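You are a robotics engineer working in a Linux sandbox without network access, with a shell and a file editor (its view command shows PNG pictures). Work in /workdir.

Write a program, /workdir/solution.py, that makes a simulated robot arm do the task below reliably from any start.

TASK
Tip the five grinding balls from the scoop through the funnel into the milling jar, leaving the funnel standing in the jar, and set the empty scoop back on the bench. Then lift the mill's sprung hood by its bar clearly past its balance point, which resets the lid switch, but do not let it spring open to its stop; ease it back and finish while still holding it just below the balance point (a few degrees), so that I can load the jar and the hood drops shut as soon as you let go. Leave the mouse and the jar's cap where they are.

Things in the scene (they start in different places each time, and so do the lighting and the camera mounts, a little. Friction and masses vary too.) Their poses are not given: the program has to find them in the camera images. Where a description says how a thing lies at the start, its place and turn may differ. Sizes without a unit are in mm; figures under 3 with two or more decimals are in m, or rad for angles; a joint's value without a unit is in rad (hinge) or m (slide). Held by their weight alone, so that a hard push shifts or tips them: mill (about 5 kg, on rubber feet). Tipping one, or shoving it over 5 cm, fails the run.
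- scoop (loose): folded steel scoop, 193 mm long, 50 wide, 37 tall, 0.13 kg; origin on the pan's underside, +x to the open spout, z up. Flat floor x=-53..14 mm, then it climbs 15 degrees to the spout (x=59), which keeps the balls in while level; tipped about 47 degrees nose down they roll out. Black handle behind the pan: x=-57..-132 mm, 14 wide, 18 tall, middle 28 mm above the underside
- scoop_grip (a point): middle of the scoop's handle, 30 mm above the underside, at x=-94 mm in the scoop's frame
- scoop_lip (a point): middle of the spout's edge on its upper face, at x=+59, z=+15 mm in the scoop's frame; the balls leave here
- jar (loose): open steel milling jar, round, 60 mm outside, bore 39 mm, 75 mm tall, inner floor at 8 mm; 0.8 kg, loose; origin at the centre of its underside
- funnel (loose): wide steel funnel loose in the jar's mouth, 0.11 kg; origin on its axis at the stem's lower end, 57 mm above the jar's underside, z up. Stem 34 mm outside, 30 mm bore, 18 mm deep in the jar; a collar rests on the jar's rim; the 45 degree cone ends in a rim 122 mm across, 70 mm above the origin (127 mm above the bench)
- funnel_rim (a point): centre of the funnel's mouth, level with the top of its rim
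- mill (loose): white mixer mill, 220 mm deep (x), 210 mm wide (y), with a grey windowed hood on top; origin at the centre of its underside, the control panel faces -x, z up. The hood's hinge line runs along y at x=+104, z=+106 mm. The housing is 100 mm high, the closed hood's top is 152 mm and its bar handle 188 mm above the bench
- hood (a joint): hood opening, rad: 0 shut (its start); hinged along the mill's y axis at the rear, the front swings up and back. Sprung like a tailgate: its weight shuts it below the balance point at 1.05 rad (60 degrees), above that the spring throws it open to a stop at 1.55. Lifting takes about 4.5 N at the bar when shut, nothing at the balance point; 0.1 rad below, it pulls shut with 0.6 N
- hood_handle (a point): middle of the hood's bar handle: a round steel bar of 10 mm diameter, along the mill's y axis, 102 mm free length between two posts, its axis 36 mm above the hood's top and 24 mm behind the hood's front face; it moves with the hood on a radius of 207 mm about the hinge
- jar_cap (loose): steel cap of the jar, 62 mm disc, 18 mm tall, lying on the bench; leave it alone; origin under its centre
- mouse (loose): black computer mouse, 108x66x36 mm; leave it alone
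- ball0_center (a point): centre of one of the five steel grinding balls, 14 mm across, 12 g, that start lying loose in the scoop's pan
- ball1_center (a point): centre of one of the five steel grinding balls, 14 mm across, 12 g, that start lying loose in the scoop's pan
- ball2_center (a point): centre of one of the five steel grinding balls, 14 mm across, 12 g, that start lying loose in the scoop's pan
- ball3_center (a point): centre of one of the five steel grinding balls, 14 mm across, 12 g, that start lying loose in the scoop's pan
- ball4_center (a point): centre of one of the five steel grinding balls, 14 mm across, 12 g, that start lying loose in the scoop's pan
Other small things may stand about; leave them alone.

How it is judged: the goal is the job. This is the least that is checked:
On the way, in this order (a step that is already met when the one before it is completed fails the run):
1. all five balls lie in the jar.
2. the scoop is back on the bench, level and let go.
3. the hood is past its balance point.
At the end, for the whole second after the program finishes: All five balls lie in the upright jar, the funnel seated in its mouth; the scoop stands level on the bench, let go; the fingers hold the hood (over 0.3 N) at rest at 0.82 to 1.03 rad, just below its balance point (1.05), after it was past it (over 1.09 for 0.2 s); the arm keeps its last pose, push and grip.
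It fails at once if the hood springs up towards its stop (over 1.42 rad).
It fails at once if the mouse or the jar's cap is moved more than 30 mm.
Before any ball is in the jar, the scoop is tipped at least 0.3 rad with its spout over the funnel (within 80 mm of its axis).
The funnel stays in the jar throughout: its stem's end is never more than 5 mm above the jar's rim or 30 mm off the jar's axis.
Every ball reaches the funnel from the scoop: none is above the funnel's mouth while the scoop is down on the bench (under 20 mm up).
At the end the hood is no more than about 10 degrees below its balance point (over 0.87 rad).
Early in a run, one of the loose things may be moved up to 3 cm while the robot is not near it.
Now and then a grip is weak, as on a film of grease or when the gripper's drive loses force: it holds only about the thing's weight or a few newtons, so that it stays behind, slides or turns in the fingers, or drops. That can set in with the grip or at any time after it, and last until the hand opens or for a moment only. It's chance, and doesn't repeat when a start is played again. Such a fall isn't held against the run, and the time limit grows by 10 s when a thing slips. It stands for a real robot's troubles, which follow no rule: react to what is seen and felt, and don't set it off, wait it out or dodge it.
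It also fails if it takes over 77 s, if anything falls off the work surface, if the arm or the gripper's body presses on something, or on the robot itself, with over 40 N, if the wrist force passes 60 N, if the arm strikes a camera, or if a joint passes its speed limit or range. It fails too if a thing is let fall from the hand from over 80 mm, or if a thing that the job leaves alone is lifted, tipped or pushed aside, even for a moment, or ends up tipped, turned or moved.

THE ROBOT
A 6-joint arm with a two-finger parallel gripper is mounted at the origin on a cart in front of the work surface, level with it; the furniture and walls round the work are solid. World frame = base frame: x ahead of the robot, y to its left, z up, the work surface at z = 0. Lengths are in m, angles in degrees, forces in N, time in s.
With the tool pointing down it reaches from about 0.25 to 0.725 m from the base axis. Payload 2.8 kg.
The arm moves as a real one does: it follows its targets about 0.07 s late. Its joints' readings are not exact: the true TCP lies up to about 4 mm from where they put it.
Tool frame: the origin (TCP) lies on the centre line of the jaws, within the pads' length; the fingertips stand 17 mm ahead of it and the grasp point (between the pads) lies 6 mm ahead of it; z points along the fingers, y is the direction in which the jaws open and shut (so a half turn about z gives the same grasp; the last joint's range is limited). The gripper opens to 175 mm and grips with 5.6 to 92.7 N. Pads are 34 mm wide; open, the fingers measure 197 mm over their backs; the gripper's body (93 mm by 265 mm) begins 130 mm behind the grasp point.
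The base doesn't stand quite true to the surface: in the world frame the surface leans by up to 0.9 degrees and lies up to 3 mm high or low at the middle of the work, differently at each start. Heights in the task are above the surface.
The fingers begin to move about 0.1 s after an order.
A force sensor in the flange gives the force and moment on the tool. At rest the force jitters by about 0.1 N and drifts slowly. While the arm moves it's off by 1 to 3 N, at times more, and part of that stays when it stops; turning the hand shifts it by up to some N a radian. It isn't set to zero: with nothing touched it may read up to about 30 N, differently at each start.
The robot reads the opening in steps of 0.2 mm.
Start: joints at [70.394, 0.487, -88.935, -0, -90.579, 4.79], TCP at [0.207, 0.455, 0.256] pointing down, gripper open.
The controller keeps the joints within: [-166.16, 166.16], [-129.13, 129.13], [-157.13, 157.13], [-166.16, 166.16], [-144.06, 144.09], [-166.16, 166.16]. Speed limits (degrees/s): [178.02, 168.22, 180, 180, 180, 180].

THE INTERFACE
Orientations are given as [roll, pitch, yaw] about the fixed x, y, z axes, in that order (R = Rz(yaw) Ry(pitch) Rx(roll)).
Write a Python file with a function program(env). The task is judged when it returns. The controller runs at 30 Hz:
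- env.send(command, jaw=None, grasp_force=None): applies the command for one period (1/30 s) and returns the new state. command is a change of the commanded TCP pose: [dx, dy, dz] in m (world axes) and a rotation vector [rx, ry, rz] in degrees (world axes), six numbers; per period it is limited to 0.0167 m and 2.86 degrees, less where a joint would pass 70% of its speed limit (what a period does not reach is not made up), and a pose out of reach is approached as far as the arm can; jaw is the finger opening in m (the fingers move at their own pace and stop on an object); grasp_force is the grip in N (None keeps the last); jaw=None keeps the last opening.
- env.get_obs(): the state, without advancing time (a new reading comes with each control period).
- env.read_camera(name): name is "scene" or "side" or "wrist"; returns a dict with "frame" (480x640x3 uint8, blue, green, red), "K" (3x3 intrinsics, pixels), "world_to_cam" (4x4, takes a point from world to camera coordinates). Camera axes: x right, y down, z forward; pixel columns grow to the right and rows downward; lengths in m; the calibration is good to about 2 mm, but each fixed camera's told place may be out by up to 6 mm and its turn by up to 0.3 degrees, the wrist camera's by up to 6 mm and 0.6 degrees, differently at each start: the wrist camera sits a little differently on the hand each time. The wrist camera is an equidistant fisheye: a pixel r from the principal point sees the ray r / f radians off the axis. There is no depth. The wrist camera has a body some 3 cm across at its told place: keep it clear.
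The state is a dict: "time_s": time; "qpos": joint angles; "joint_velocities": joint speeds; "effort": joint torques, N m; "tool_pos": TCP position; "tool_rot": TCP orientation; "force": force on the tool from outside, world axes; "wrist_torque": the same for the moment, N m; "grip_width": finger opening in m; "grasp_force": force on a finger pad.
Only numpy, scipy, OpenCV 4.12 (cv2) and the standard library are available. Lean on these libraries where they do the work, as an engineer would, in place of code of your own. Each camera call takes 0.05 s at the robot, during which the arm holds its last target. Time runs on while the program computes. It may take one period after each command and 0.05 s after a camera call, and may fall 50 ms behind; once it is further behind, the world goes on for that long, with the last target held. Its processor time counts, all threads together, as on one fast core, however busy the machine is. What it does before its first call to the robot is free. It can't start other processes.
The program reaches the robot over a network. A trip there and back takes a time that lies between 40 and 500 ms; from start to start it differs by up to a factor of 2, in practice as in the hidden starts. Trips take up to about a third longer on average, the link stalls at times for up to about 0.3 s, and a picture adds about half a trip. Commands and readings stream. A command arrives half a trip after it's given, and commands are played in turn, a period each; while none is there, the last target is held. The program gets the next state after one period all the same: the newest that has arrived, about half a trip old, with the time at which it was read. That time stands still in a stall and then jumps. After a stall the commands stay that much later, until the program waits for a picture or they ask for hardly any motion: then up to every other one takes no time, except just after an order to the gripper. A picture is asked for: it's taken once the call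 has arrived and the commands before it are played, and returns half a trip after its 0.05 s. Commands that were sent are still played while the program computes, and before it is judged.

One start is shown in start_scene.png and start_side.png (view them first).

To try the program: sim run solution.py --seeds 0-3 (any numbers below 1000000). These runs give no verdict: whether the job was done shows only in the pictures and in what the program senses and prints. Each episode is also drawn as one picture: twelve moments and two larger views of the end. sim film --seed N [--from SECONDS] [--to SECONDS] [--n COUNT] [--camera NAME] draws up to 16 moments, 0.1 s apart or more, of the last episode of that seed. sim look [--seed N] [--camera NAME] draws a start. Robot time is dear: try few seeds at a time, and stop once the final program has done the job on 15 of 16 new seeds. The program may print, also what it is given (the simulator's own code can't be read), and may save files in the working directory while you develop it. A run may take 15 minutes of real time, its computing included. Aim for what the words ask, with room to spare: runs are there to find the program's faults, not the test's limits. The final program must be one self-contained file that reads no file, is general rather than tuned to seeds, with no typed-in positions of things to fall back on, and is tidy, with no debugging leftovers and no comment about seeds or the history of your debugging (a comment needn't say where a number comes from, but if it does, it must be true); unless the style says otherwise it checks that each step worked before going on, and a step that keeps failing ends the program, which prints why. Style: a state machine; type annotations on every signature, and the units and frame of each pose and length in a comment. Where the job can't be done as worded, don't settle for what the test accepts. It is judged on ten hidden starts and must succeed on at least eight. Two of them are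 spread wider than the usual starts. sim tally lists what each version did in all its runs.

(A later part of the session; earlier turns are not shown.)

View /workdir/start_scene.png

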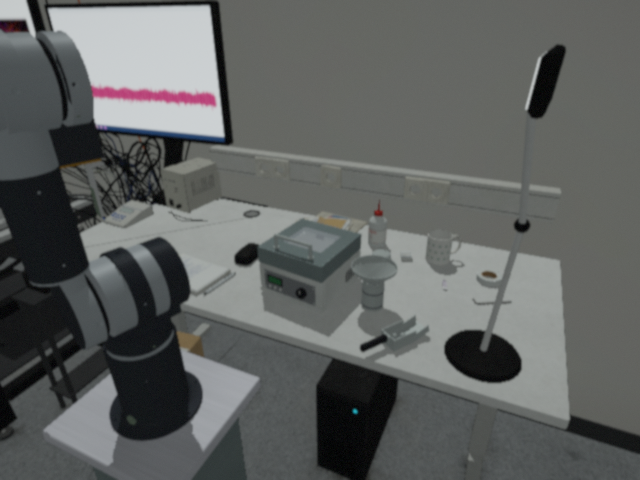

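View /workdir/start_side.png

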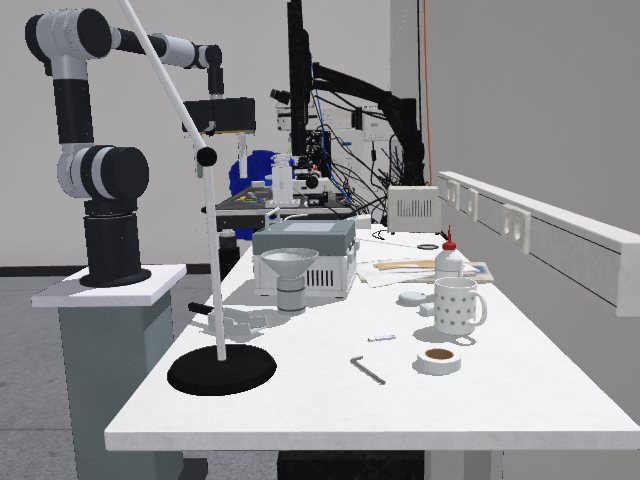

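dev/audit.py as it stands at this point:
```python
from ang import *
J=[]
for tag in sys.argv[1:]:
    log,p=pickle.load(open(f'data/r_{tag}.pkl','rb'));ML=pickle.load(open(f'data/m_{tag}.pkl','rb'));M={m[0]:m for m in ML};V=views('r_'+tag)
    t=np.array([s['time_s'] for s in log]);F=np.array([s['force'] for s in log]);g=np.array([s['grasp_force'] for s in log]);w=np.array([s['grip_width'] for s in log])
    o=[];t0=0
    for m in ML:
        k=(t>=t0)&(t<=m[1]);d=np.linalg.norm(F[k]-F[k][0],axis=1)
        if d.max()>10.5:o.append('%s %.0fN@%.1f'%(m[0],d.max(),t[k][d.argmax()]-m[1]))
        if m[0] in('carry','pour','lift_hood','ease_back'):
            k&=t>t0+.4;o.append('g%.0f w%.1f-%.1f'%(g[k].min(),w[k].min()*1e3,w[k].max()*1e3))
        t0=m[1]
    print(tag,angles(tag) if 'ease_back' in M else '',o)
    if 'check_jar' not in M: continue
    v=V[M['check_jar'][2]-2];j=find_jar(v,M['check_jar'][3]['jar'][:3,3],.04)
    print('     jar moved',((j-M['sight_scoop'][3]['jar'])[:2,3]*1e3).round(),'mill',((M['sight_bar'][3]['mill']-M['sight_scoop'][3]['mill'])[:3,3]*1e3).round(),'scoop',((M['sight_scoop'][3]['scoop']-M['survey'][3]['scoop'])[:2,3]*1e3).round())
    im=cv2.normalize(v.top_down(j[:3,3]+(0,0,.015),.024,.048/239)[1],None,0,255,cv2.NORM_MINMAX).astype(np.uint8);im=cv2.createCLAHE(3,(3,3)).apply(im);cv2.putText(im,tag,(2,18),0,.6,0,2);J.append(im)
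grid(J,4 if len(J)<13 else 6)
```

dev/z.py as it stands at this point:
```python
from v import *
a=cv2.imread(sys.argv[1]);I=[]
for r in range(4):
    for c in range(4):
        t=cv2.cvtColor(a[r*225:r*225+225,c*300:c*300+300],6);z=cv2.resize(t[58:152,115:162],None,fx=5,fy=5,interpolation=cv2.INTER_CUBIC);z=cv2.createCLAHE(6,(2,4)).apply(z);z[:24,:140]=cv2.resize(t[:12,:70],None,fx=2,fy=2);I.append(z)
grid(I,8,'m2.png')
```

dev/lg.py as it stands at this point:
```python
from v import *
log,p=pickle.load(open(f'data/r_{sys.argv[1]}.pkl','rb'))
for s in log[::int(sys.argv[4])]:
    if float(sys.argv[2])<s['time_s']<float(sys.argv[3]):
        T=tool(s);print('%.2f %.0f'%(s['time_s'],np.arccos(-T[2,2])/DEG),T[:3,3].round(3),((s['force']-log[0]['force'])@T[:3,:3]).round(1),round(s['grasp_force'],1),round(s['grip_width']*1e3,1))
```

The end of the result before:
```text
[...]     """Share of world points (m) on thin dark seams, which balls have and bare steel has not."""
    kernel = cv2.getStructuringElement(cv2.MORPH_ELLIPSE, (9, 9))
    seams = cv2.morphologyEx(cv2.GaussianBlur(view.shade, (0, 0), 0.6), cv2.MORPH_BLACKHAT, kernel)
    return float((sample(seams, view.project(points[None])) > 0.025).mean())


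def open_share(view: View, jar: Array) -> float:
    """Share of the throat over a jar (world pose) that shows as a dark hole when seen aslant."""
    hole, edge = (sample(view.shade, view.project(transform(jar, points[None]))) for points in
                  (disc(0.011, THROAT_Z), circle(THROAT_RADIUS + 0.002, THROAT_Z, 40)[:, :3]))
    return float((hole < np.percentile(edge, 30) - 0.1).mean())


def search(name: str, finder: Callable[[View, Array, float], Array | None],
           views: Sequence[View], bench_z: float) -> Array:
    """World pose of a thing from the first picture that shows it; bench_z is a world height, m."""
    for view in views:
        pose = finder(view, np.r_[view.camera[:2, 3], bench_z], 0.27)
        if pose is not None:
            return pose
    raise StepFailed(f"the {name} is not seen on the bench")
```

```bash
cd /workdir; md5sum solution.py; timeout 3000 sim run dev/run.py --seeds 206-212 > dev/f2.txt; grep -vE 'drawn|calibrate' dev/f2.txt; python3 dev/audit.py $(awk '/tag/{print $2}' dev/f2.txt); f=$(sim film --seed 204 --from 15.2 --to 18.2 --n 16 --camera wrist | awk '{print $2}'); python3 dev/z.py $f; python3 dev/lg.py 3746 15.2 18.2 6
```

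View /workdir/m.png

View /workdir/m2.png

```text
b43da5d469ce29ae25f1e417345419f7  solution.py
seed 206: ran (42.23 s, 1.27 s of it while the program computed)
  peaks (forces smoothed over 0.04 s; joint_speed as a share of its limit): {'wrist_N': 17.01, 'joint_speed': 0.55}
  printed:
    tag 23268
    mill [ 0.5458  0.0095 -0.0041] 3 jar [ 0.6636 -0.2495 -0.004 ] scoop [ 0.4866 -0.2966 -0.0044] 34 lamp [ 0.4286 -0.5999  0.0059]
    grasp [-0.  0. -0.] [-0.013  0.     0.031] pour dir 60 carry z 0.177
    Done: balls poured, scoop set down, hood held at 0.97 rad.
seed 207: ran (40.97 s, 1.33 s of it while the program computed)
  peaks (forces smoothed over 0.04 s; joint_speed as a share of its limit): {'wrist_N': 17.36, 'joint_speed': 0.57}
  printed:
    tag 1405
    mill [ 0.5169 -0.0523  0.0025] -4 jar [ 0.5838 -0.3142  0.0022] scoop [ 0.4789 -0.394   0.0018] 105 lamp [ 0.4265 -0.5971  0.0122]
    grasp [ -0.   0. 180.] [-0.013 -0.     0.031] pour dir 80 carry z 0.183
    Done: balls poured, scoop set down, hood held at 0.97 rad.
seed 208: ran (43.83 s, 1.39 s of it while the program computed)
  peaks (forces smoothed over 0.04 s; joint_speed as a share of its limit): {'wrist_N': 19.53, 'joint_speed': 0.56}
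  printed:
    tag 14807
    mill [ 0.5312 -0.0975 -0.0018] -11 jar [ 0.6347 -0.3267 -0.0017] scoop [ 0.4511 -0.3152 -0.0019] -50 lamp [ 0.4297 -0.6031  0.0083]
    grasp [ 4. 10.  1.] [-0.01   0.     0.033] pour dir 60 carry z 0.181
    Done: balls poured, scoop set down, hood held at 0.97 rad.
seed 209: ran (41.26 s, 1.27 s of it while the program computed)
  peaks (forces smoothed over 0.04 s; joint_speed as a share of its limit): {'wrist_N': 13.88, 'joint_speed': 0.55}
  printed:
    tag 10123
    mill [ 0.4958  0.0028 -0.0009] 13 jar [ 0.585  -0.32   -0.0007] scoop [ 0.4166 -0.2598 -0.0009] 128 lamp [ 0.4259 -0.6007  0.0091]
    grasp [ -0.   0. 180.] [-0.013 -0.     0.031] pour dir 60 carry z 0.18
    Done: balls poured, scoop set down, hood held at 0.98 rad.
seed 210: ran (41.39 s, 1.48 s of it while the program computed)
  peaks (forces smoothed over 0.04 s; joint_speed as a share of its limit): {'wrist_N': 15.85, 'joint_speed': 0.52}
  printed:
    tag 10302
    mill [ 0.5083 -0.03   -0.0033] 9 jar [ 0.6274 -0.3351 -0.0041] scoop [ 0.5906 -0.2329 -0.0034] 21 lamp [ 0.4283 -0.6021  0.0069]
    grasp [ 4.  0. -0.] [-0.08   0.     0.035] pour dir 40 carry z 0.181
    Done: balls poured, scoop set down, hood held at 0.97 rad.
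seed 211: ran (42.33 s, 1.23 s of it while the program computed)
  peaks (forces smoothed over 0.04 s; joint_speed as a share of its limit): {'wrist_N': 18.9, 'joint_speed': 0.57}
  printed:
    tag 8109
    mill [0.5036 0.0364 0.0012] 10 jar [ 0.5802 -0.1941  0.001 ] scoop [ 0.4744 -0.3393  0.0005] 58 lamp [ 0.4288 -0.6005  0.0111]
    grasp [ -0.   0. 180.] [-0.013 -0.     0.031] pour dir 60 carry z 0.182
    Done: balls poured, scoop set down, hood held at 0.98 rad.
seed 212: ran (41.52 s, 1.49 s of it while the program computed)
  peaks (forces smoothed over 0.04 s; joint_speed as a share of its limit): {'wrist_N': 19.82, 'joint_speed': 0.55}
  printed:
    tag 16369
    mill [ 0.5204 -0.0086 -0.0001] 9 jar [ 0.6327 -0.2591 -0.0003] scoop [ 0.508  -0.234   0.0005] 105 lamp [ 0.4255 -0.6026  0.0101]
    grasp [ -0.   0. 180.] [-0.013 -0.     0.031] pour dir 60 carry z 0.181
    Done: balls poured, scoop set down, hood held at 0.97 rad.
7 run
23268 [1.198, 0.89, 0.961, 0.78] ['g40 w49.9-49.9', 'g40 w49.9-49.9', 'check_jar 11N@-0.6', 'grasp_bar 11N@-0.1', 'lift_hood 11N@-0.8', 'g16 w9.6-9.6', 'ease_back 11N@-0.1', 'g16 w9.6-9.6']
     jar moved [ 2. -1.] mill [ 6. -0.  2.] scoop [ 0. -0.]
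1405 [1.222, 0.9, 0.971, 0.86] ['g40 w49.9-49.9', 'g40 w49.9-49.9', 'lift_hood 19N@-3.9', 'g16 w9.5-9.6', 'g16 w9.6-9.6']
     jar moved [ 2. -0.] mill [ 5. -1. -2.] scoop [-2. -0.]
14807 [1.17, 0.78, 0.963, 0.84] ['g40 w50.5-50.5', 'g40 w49.9-50.5', 'set_down 11N@-0.5', 'check_jar 11N@-0.6', 'lift_hood 22N@-3.8', 'g16 w9.6-9.6', 'g16 w9.6-9.6']
     jar moved [1. 1.] mill [ 3. -2.  1.] scoop [-0.  1.]
10123 [1.209, 0.96, 0.982, 0.96] ['g40 w50.0-50.0', 'g40 w49.9-50.0', 'set_down 15N@-0.6', 'grasp_bar 21N@-0.2', 'lift_hood 19N@-3.8', 'g16 w9.6-9.6', 'g16 w9.6-9.6']
     jar moved [-2.  0.] mill [ 5. -1.  1.] scoop [ 0. -0.]
10302 [1.206, 0.84, 0.966, 0.9] ['g4 w13.9-14.0', 'g40 w13.9-13.9', 'grasp_bar 13N@-0.2', 'lift_hood 17N@-4.0', 'g16 w9.6-9.6', 'ease_back 11N@-0.8', 'g16 w9.6-9.6']
     jar moved [0. 2.] mill [ 5. -0.  1.] scoop [3. 4.]
8109 [1.205, 0.96, 0.977, 0.97] ['g40 w49.9-49.9', 'g40 w49.9-49.9', 'lift_hood 20N@-4.1', 'g16 w9.6-9.6', 'ease_back 12N@-0.6', 'g16 w9.6-9.6']
     jar moved [4. 3.] mill [ 4. -1.  1.] scoop [ 0. -1.]
16369 [1.203, 0.99, 0.972, 1.0] ['g40 w49.9-49.9', 'g40 w49.9-49.9', 'set_down 14N@-0.6', 'grasp_bar 27N@-0.2', 'lift_hood 13N@-3.9', 'g16 w9.6-9.6', 'g16 w9.6-9.6']
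     jar moved [-2. -2.] mill [8. 1. 3.] scoop [6. 3.]
15.33 11 [ 0.534 -0.428  0.18 ] [-0.4 -0.5  1.2] 39.9 49.9
15.53 13 [ 0.534 -0.426  0.181] [-0.4 -0.7  1.4] 39.9 49.9
15.73 15 [ 0.533 -0.425  0.182] [-0.9  0.4  1.5] 39.9 49.9
15.93 17 [ 0.534 -0.424  0.183] [ 0.2 -1.4  3.5] 39.9 49.9
16.13 20 [ 0.536 -0.423  0.183] [-0.1  1.3  1.5] 39.9 49.9
16.33 20 [ 0.536 -0.423  0.182] [ 0.7 -0.   1. ] 39.9 49.9
16.53 21 [ 0.535 -0.424  0.183] [-0.5  0.1  1.8] 39.9 49.9
16.73 23 [ 0.536 -0.423  0.184] [-0.6 -0.2  1.4] 39.9 49.9
16.93 26 [ 0.539 -0.42   0.183] [0.4 0.4 1.2] 39.9 49.9
17.13 30 [ 0.541 -0.418  0.186] [-0.5 -0.1  1.9] 39.9 49.9
17.33 34 [ 0.543 -0.417  0.189] [ 0.9 -0.   1.2] 39.9 49.9
17.53 38 [ 0.546 -0.415  0.192] [-0.5  0.5  1. ] 40.0 49.9
17.73 41 [ 0.548 -0.412  0.194] [ 1.1 -0.4  0.5] 40.0 49.9
17.93 45 [ 0.551 -0.41   0.197] [-0.1 -0.6  0.7] 40.0 49.9
18.13 49 [ 0.554 -0.407  0.2  ] [0.3 0.2 1.7] 40.0 49.9
```

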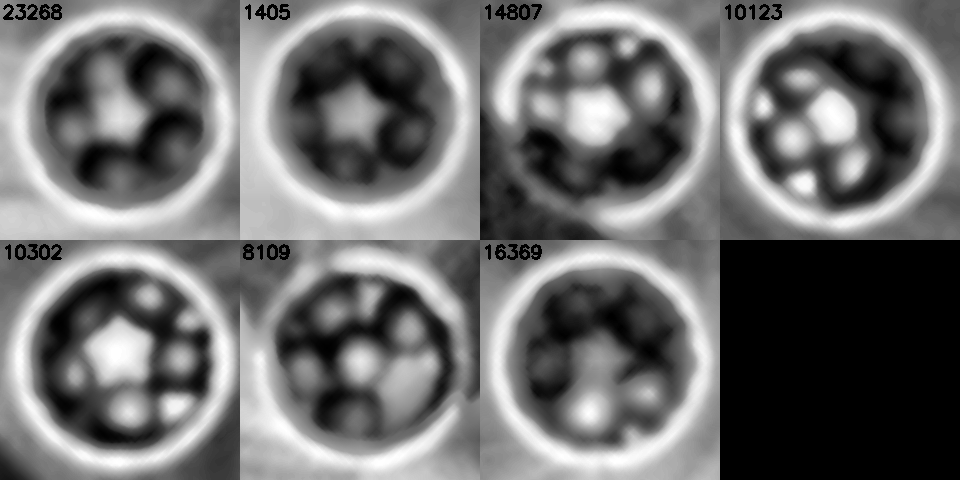

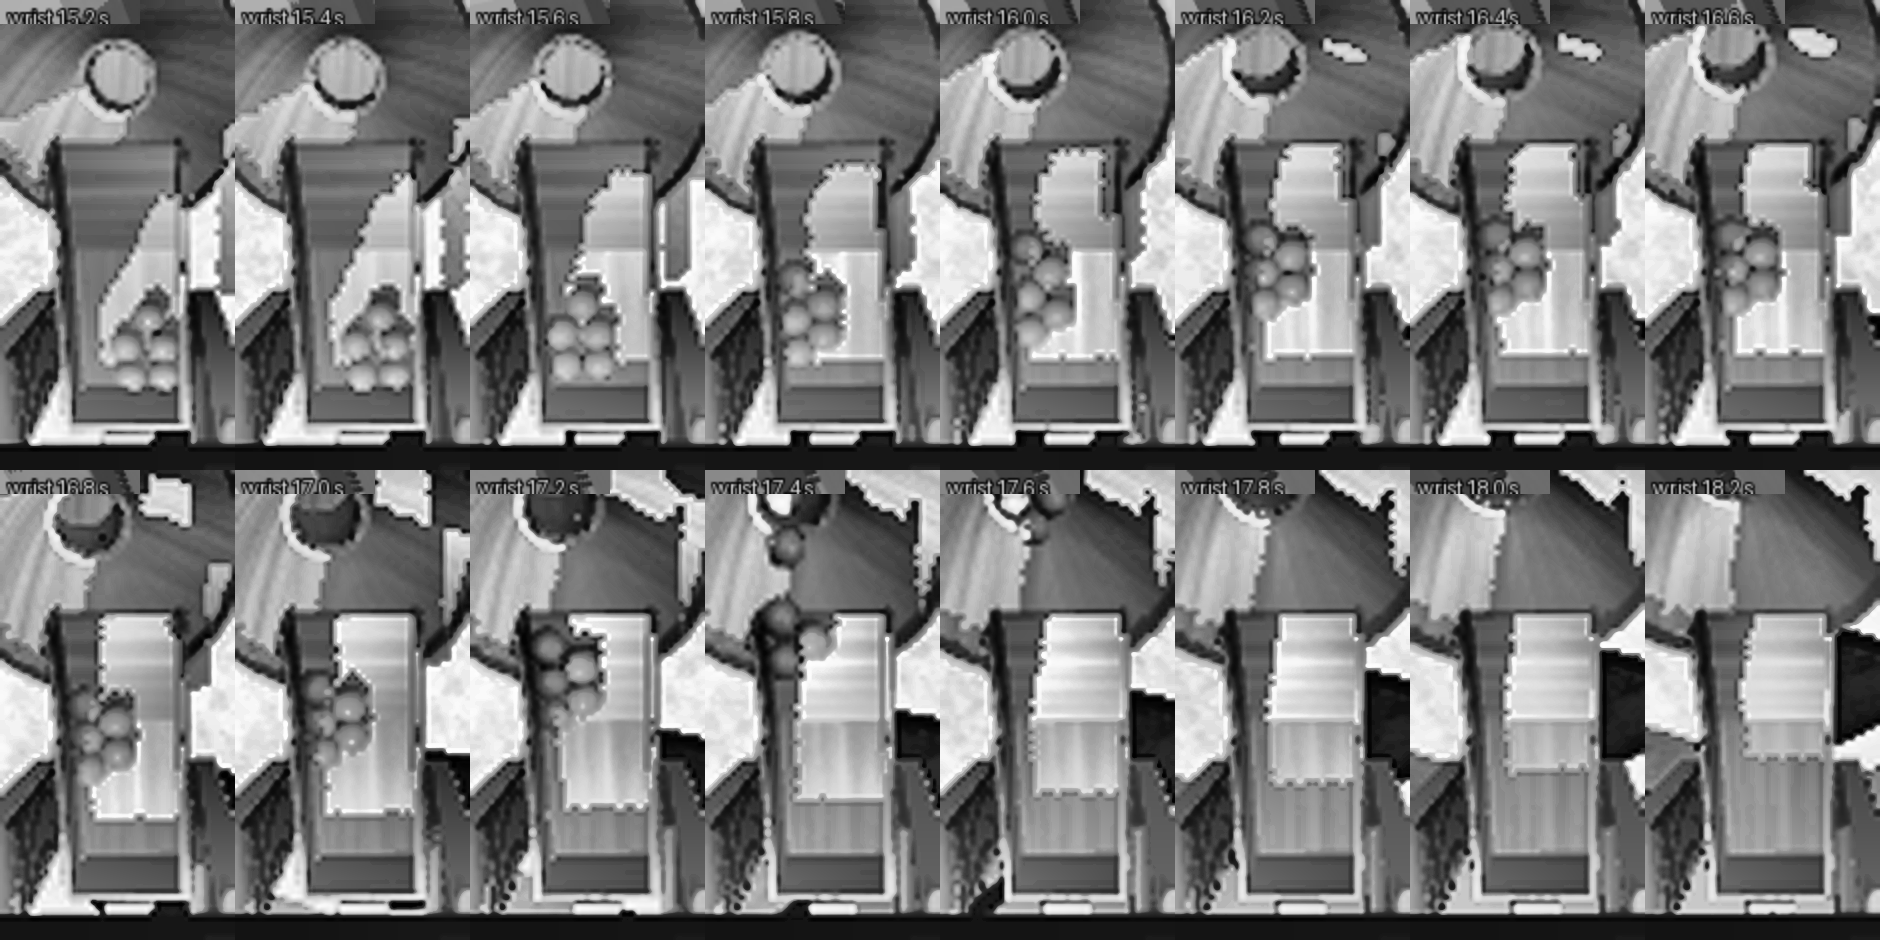

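```bash
cd /workdir; python3 dev/lg.py 10302 10 15 1 | awk '{ if ($(NF-1)<38 && $NF<20) print}' | sed -n '1~2p'; md5sum solution.py; timeout 3000 sim run solution.py --seeds 213-215 | tee dev/f3.txt; for s in 213 214 215; do sim film --seed $s --from 25 --to 28 --n 4 --camera wrist; done | tee dev/f4.txt; python3 - <<'E'
import cv2,numpy as np,re,ast
I=[cv2.imread(p)[675:] for p in re.findall(r'/workdir\S+png',open('dev/f3.txt').read())];cv2.imwrite('m.png',np.vstack(I))
I=[cv2.imread(p) for p in re.findall(r'/workdir\S+png',open('dev/f4.txt').read())]
cv2.imwrite('m2.png',np.vstack([np.hstack([cv2.resize(a[r*450+60:r*450+260,c*600+200:c*600+400],None,fx=2.4,fy=2.4,interpolation=cv2.INTER_CUBIC) for r in (0,1) for c in (0,1)]) for a in I]))
s=open('solution.py').read();t=ast.parse(s)
print('unannotated',[f.name for f in ast.walk(t) if isinstance(f,ast.FunctionDef) and (f.returns is None or any(a.annotation is None and a.arg!='self' for a in f.args.args))])
print('used once',[n for n in set(re.findall(r'\b[A-Z][A-Z_]{3,}\b',s))|{f.name for f in ast.walk(t) if isinstance(f,ast.FunctionDef)} if len(re.findall(r'\b'+n+r'\b',s))==1]);print(re.findall(r'.*(?:seed|open\(|print\().*',s))
E
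```

View /workdir/m.png

View /workdir/m2.png

```text
10.23 4 [ 0.517 -0.263  0.033] [-1.   1.8 -0.9] 13.2 15.2
10.30 4 [ 0.517 -0.263  0.033] [-0.2  0.1 -2.8] 7.9 14.8
10.37 4 [ 0.517 -0.263  0.033] [-0.6  0.4 -2.5] 7.9 14.8
10.43 4 [ 0.517 -0.263  0.033] [-0.5  1.9 -0.4] 7.5 14.7
10.50 4 [ 0.517 -0.263  0.033] [-0.7  0.6 -0.4] 4.1 14.0
10.57 4 [ 0.517 -0.263  0.033] [-0.6  1.2 -0.7] 4.0 14.0
10.62 4 [ 0.517 -0.263  0.033] [-0.5  1.4 -0.4] 4.0 14.0
10.70 4 [ 0.517 -0.263  0.033] [-0.8  1.1 -0.2] 4.0 14.0
10.77 4 [ 0.516 -0.263  0.033] [-0.5  1.7  0.1] 4.0 14.0
10.83 4 [ 0.515 -0.262  0.035] [-0.8  0.5  0.8] 4.0 14.0
b43da5d469ce29ae25f1e417345419f7  solution.py
seed 213: ran (42.28 s, 1.48 s of it while the program computed)
  peaks (forces smoothed over 0.04 s; joint_speed as a share of its limit): {'wrist_N': 18.04, 'joint_speed': 0.56}
  printed:
    Done: balls poured, scoop set down, hood held at 0.97 rad.
seed 214: ran (44.13 s, 1.75 s of it while the program computed)
  peaks (forces smoothed over 0.04 s; joint_speed as a share of its limit): {'wrist_N': 17.49, 'joint_speed': 0.55}
  printed:
    Done: balls poured, scoop set down, hood held at 0.97 rad.
seed 215: ran (41.91 s, 1.47 s of it while the program computed)
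  peaks (forces smoothed over 0.04 s; joint_speed as a share of its limit): {'wrist_N': 12.14, 'joint_speed': 0.57}
  printed:
    Done: balls poured, scoop set down, hood held at 0.97 rad.
seed 213 drawn, picture: /workdir/pics/film_50_213.png
seed 214 drawn, picture: /workdir/pics/film_50_214.png
seed 215 drawn, picture: /workdir/pics/film_50_215.png
3 run
picture: /workdir/pics/part_5_213.png
picture: /workdir/pics/part_6_214.png
picture: /workdir/pics/part_7_215.png
unannotated []
used once ['BORDER_CONSTANT', 'program', 'MORPH_ELLIPSE', 'INTER_LINEAR']
['    seeds = strongest_cells(cv2.GaussianBlur(narrow_dark, (0, 0), 6), 10, 15)', '    cells = (seeds[:, None] + around).reshape(-1, 2).clip(0, len(shade) - 1)', '                print(f"{self.robot.state[\'time_s\']:.1f} s, {state.name} failed: {reason}")', '                    print(f"Stopping: {state.name} keeps failing.")', '        print(f"Done: balls poured, scoop set down, hood held at {self.hood_angle():.2f} rad.")']
```

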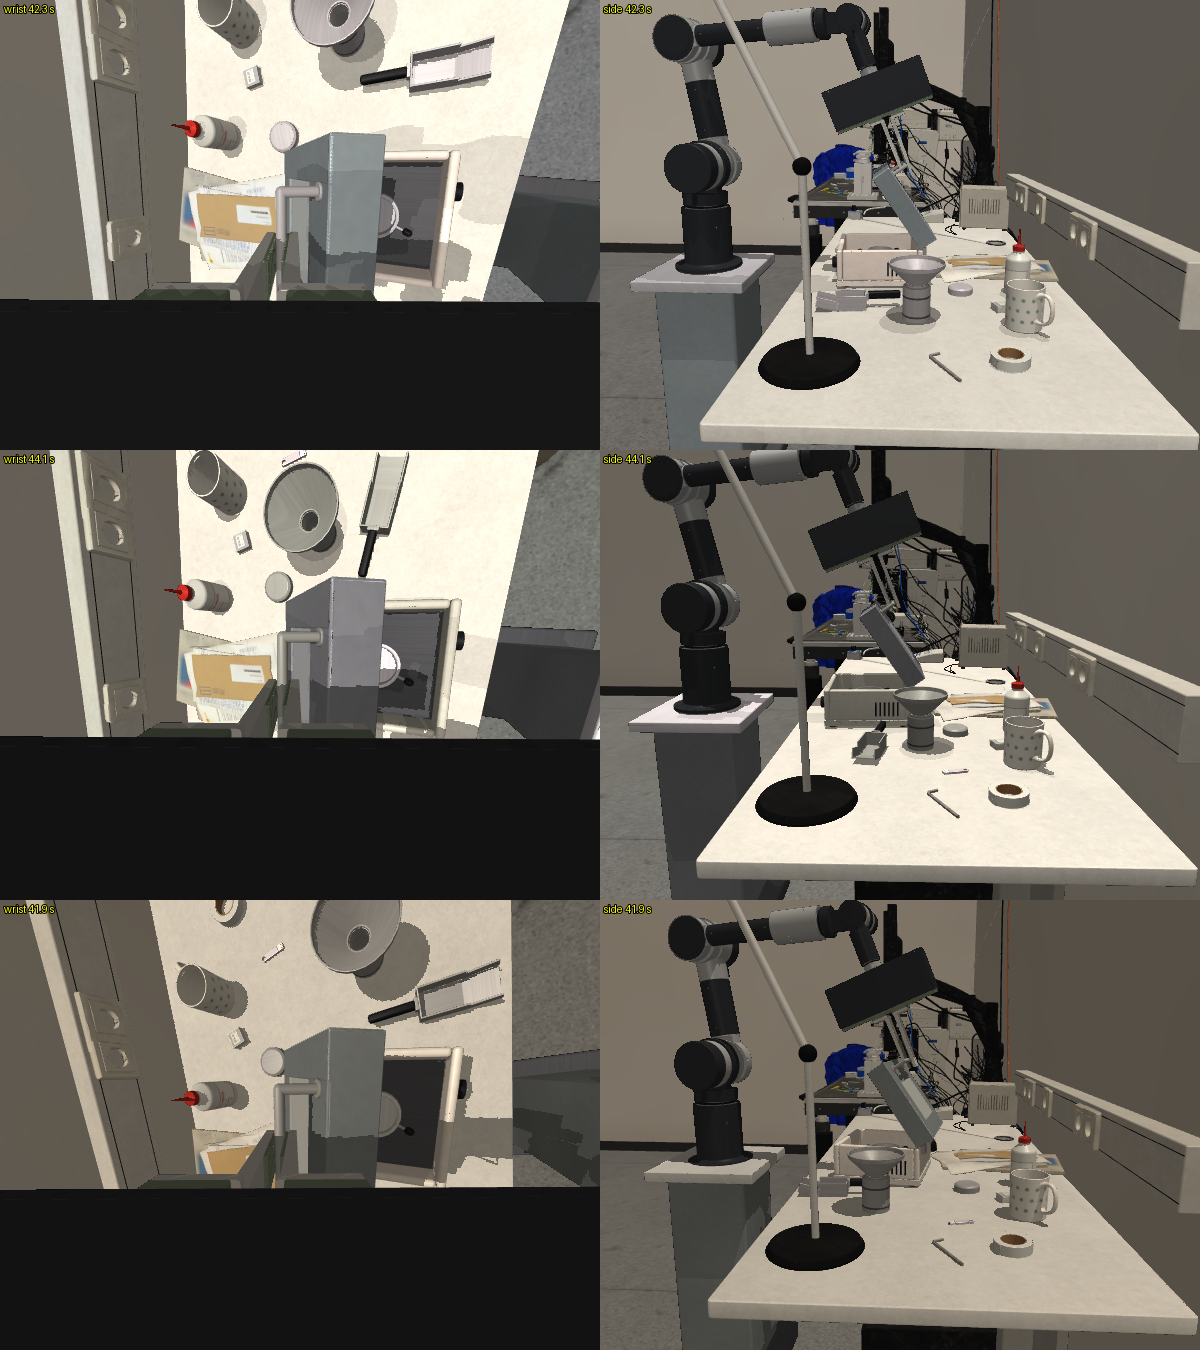

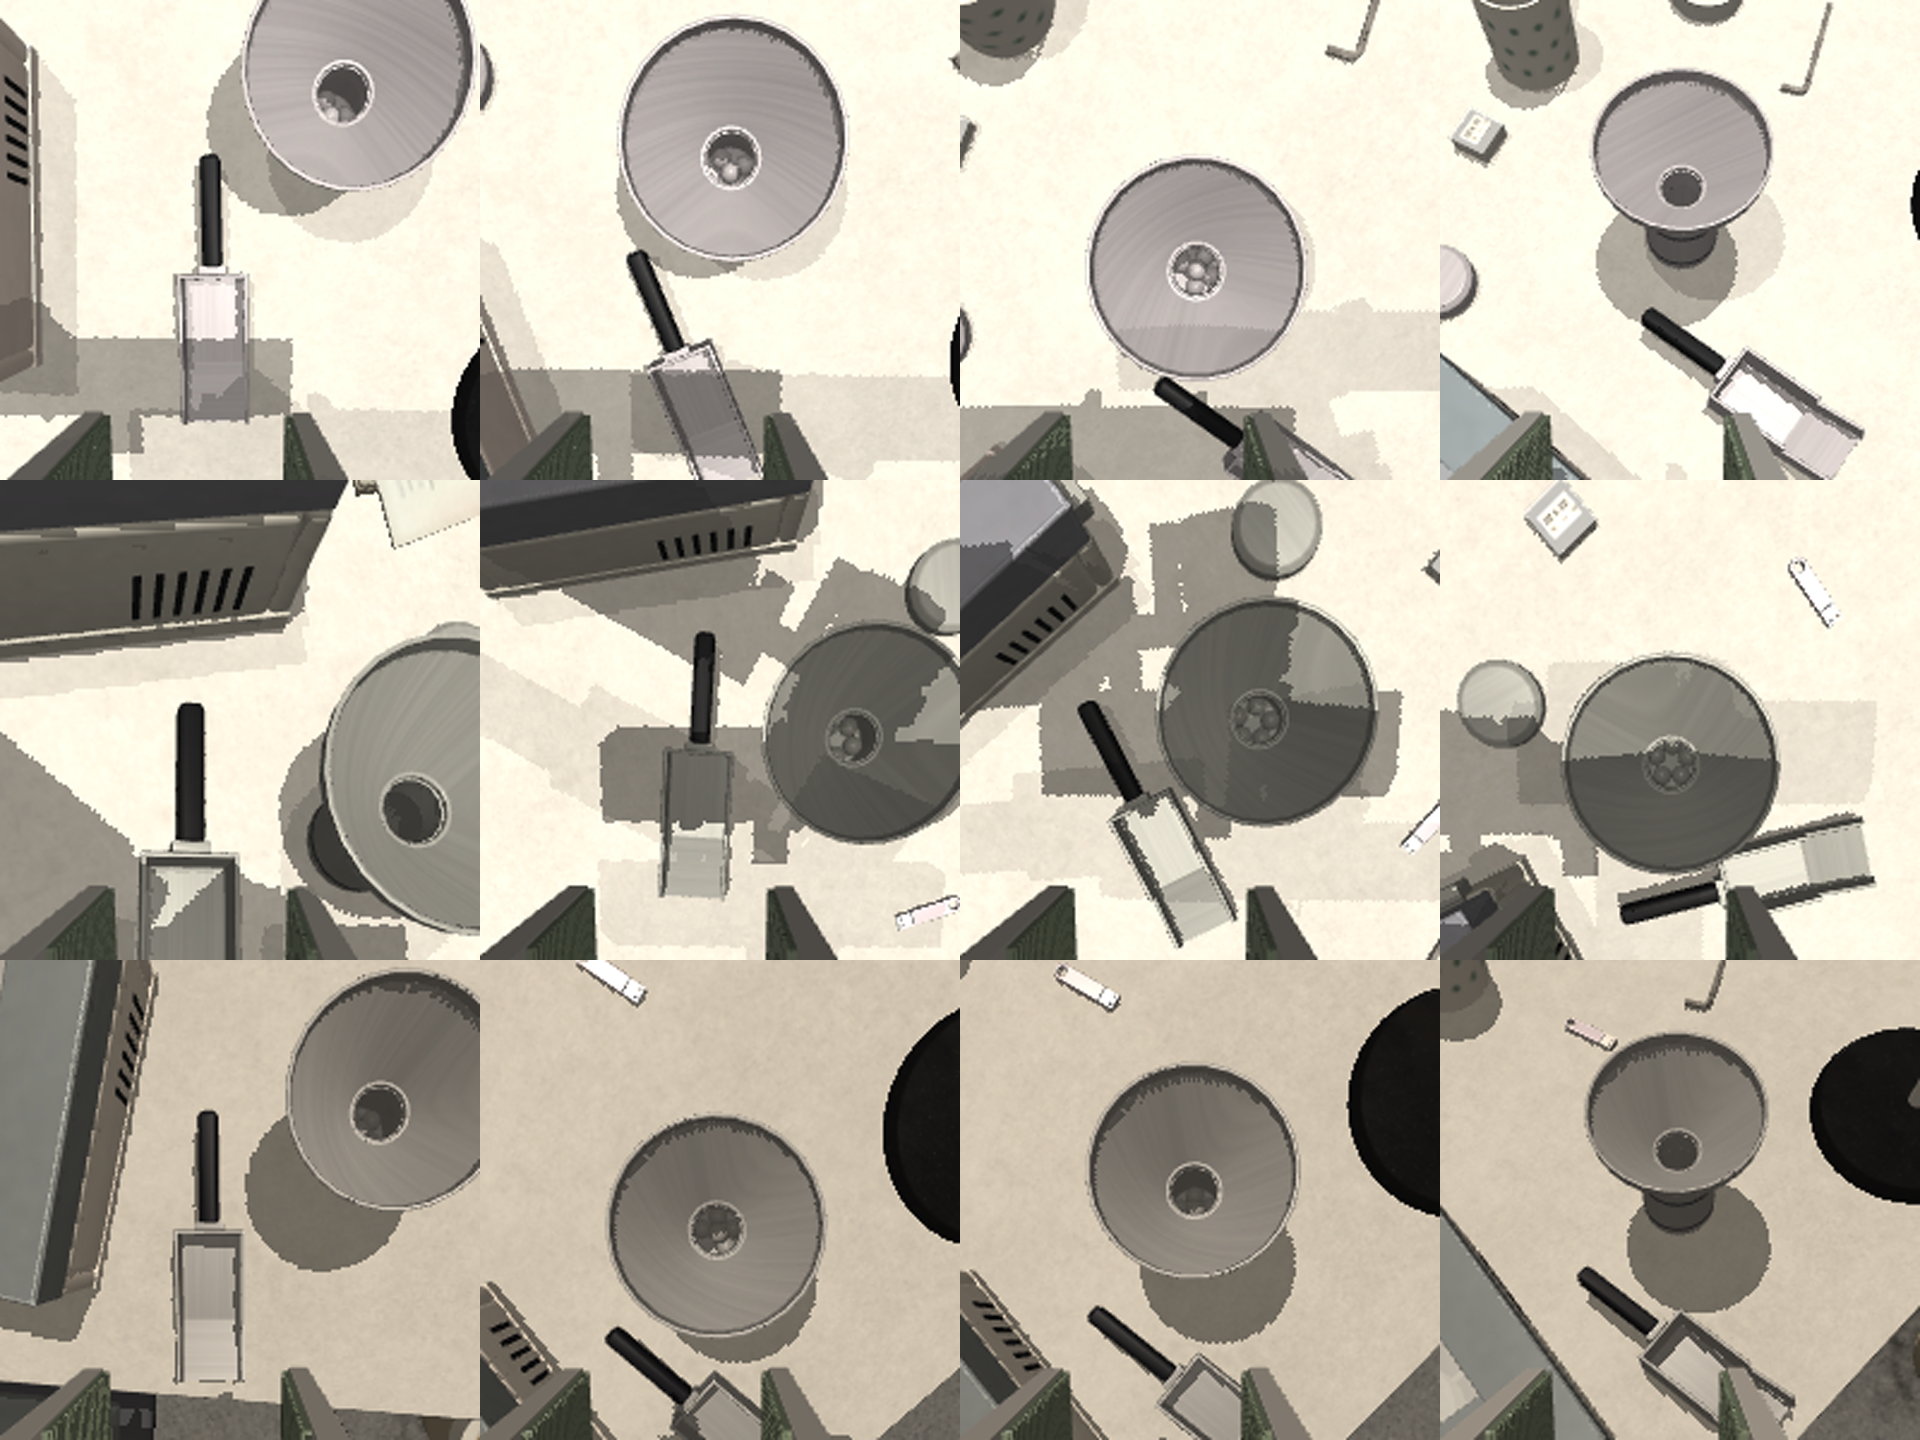

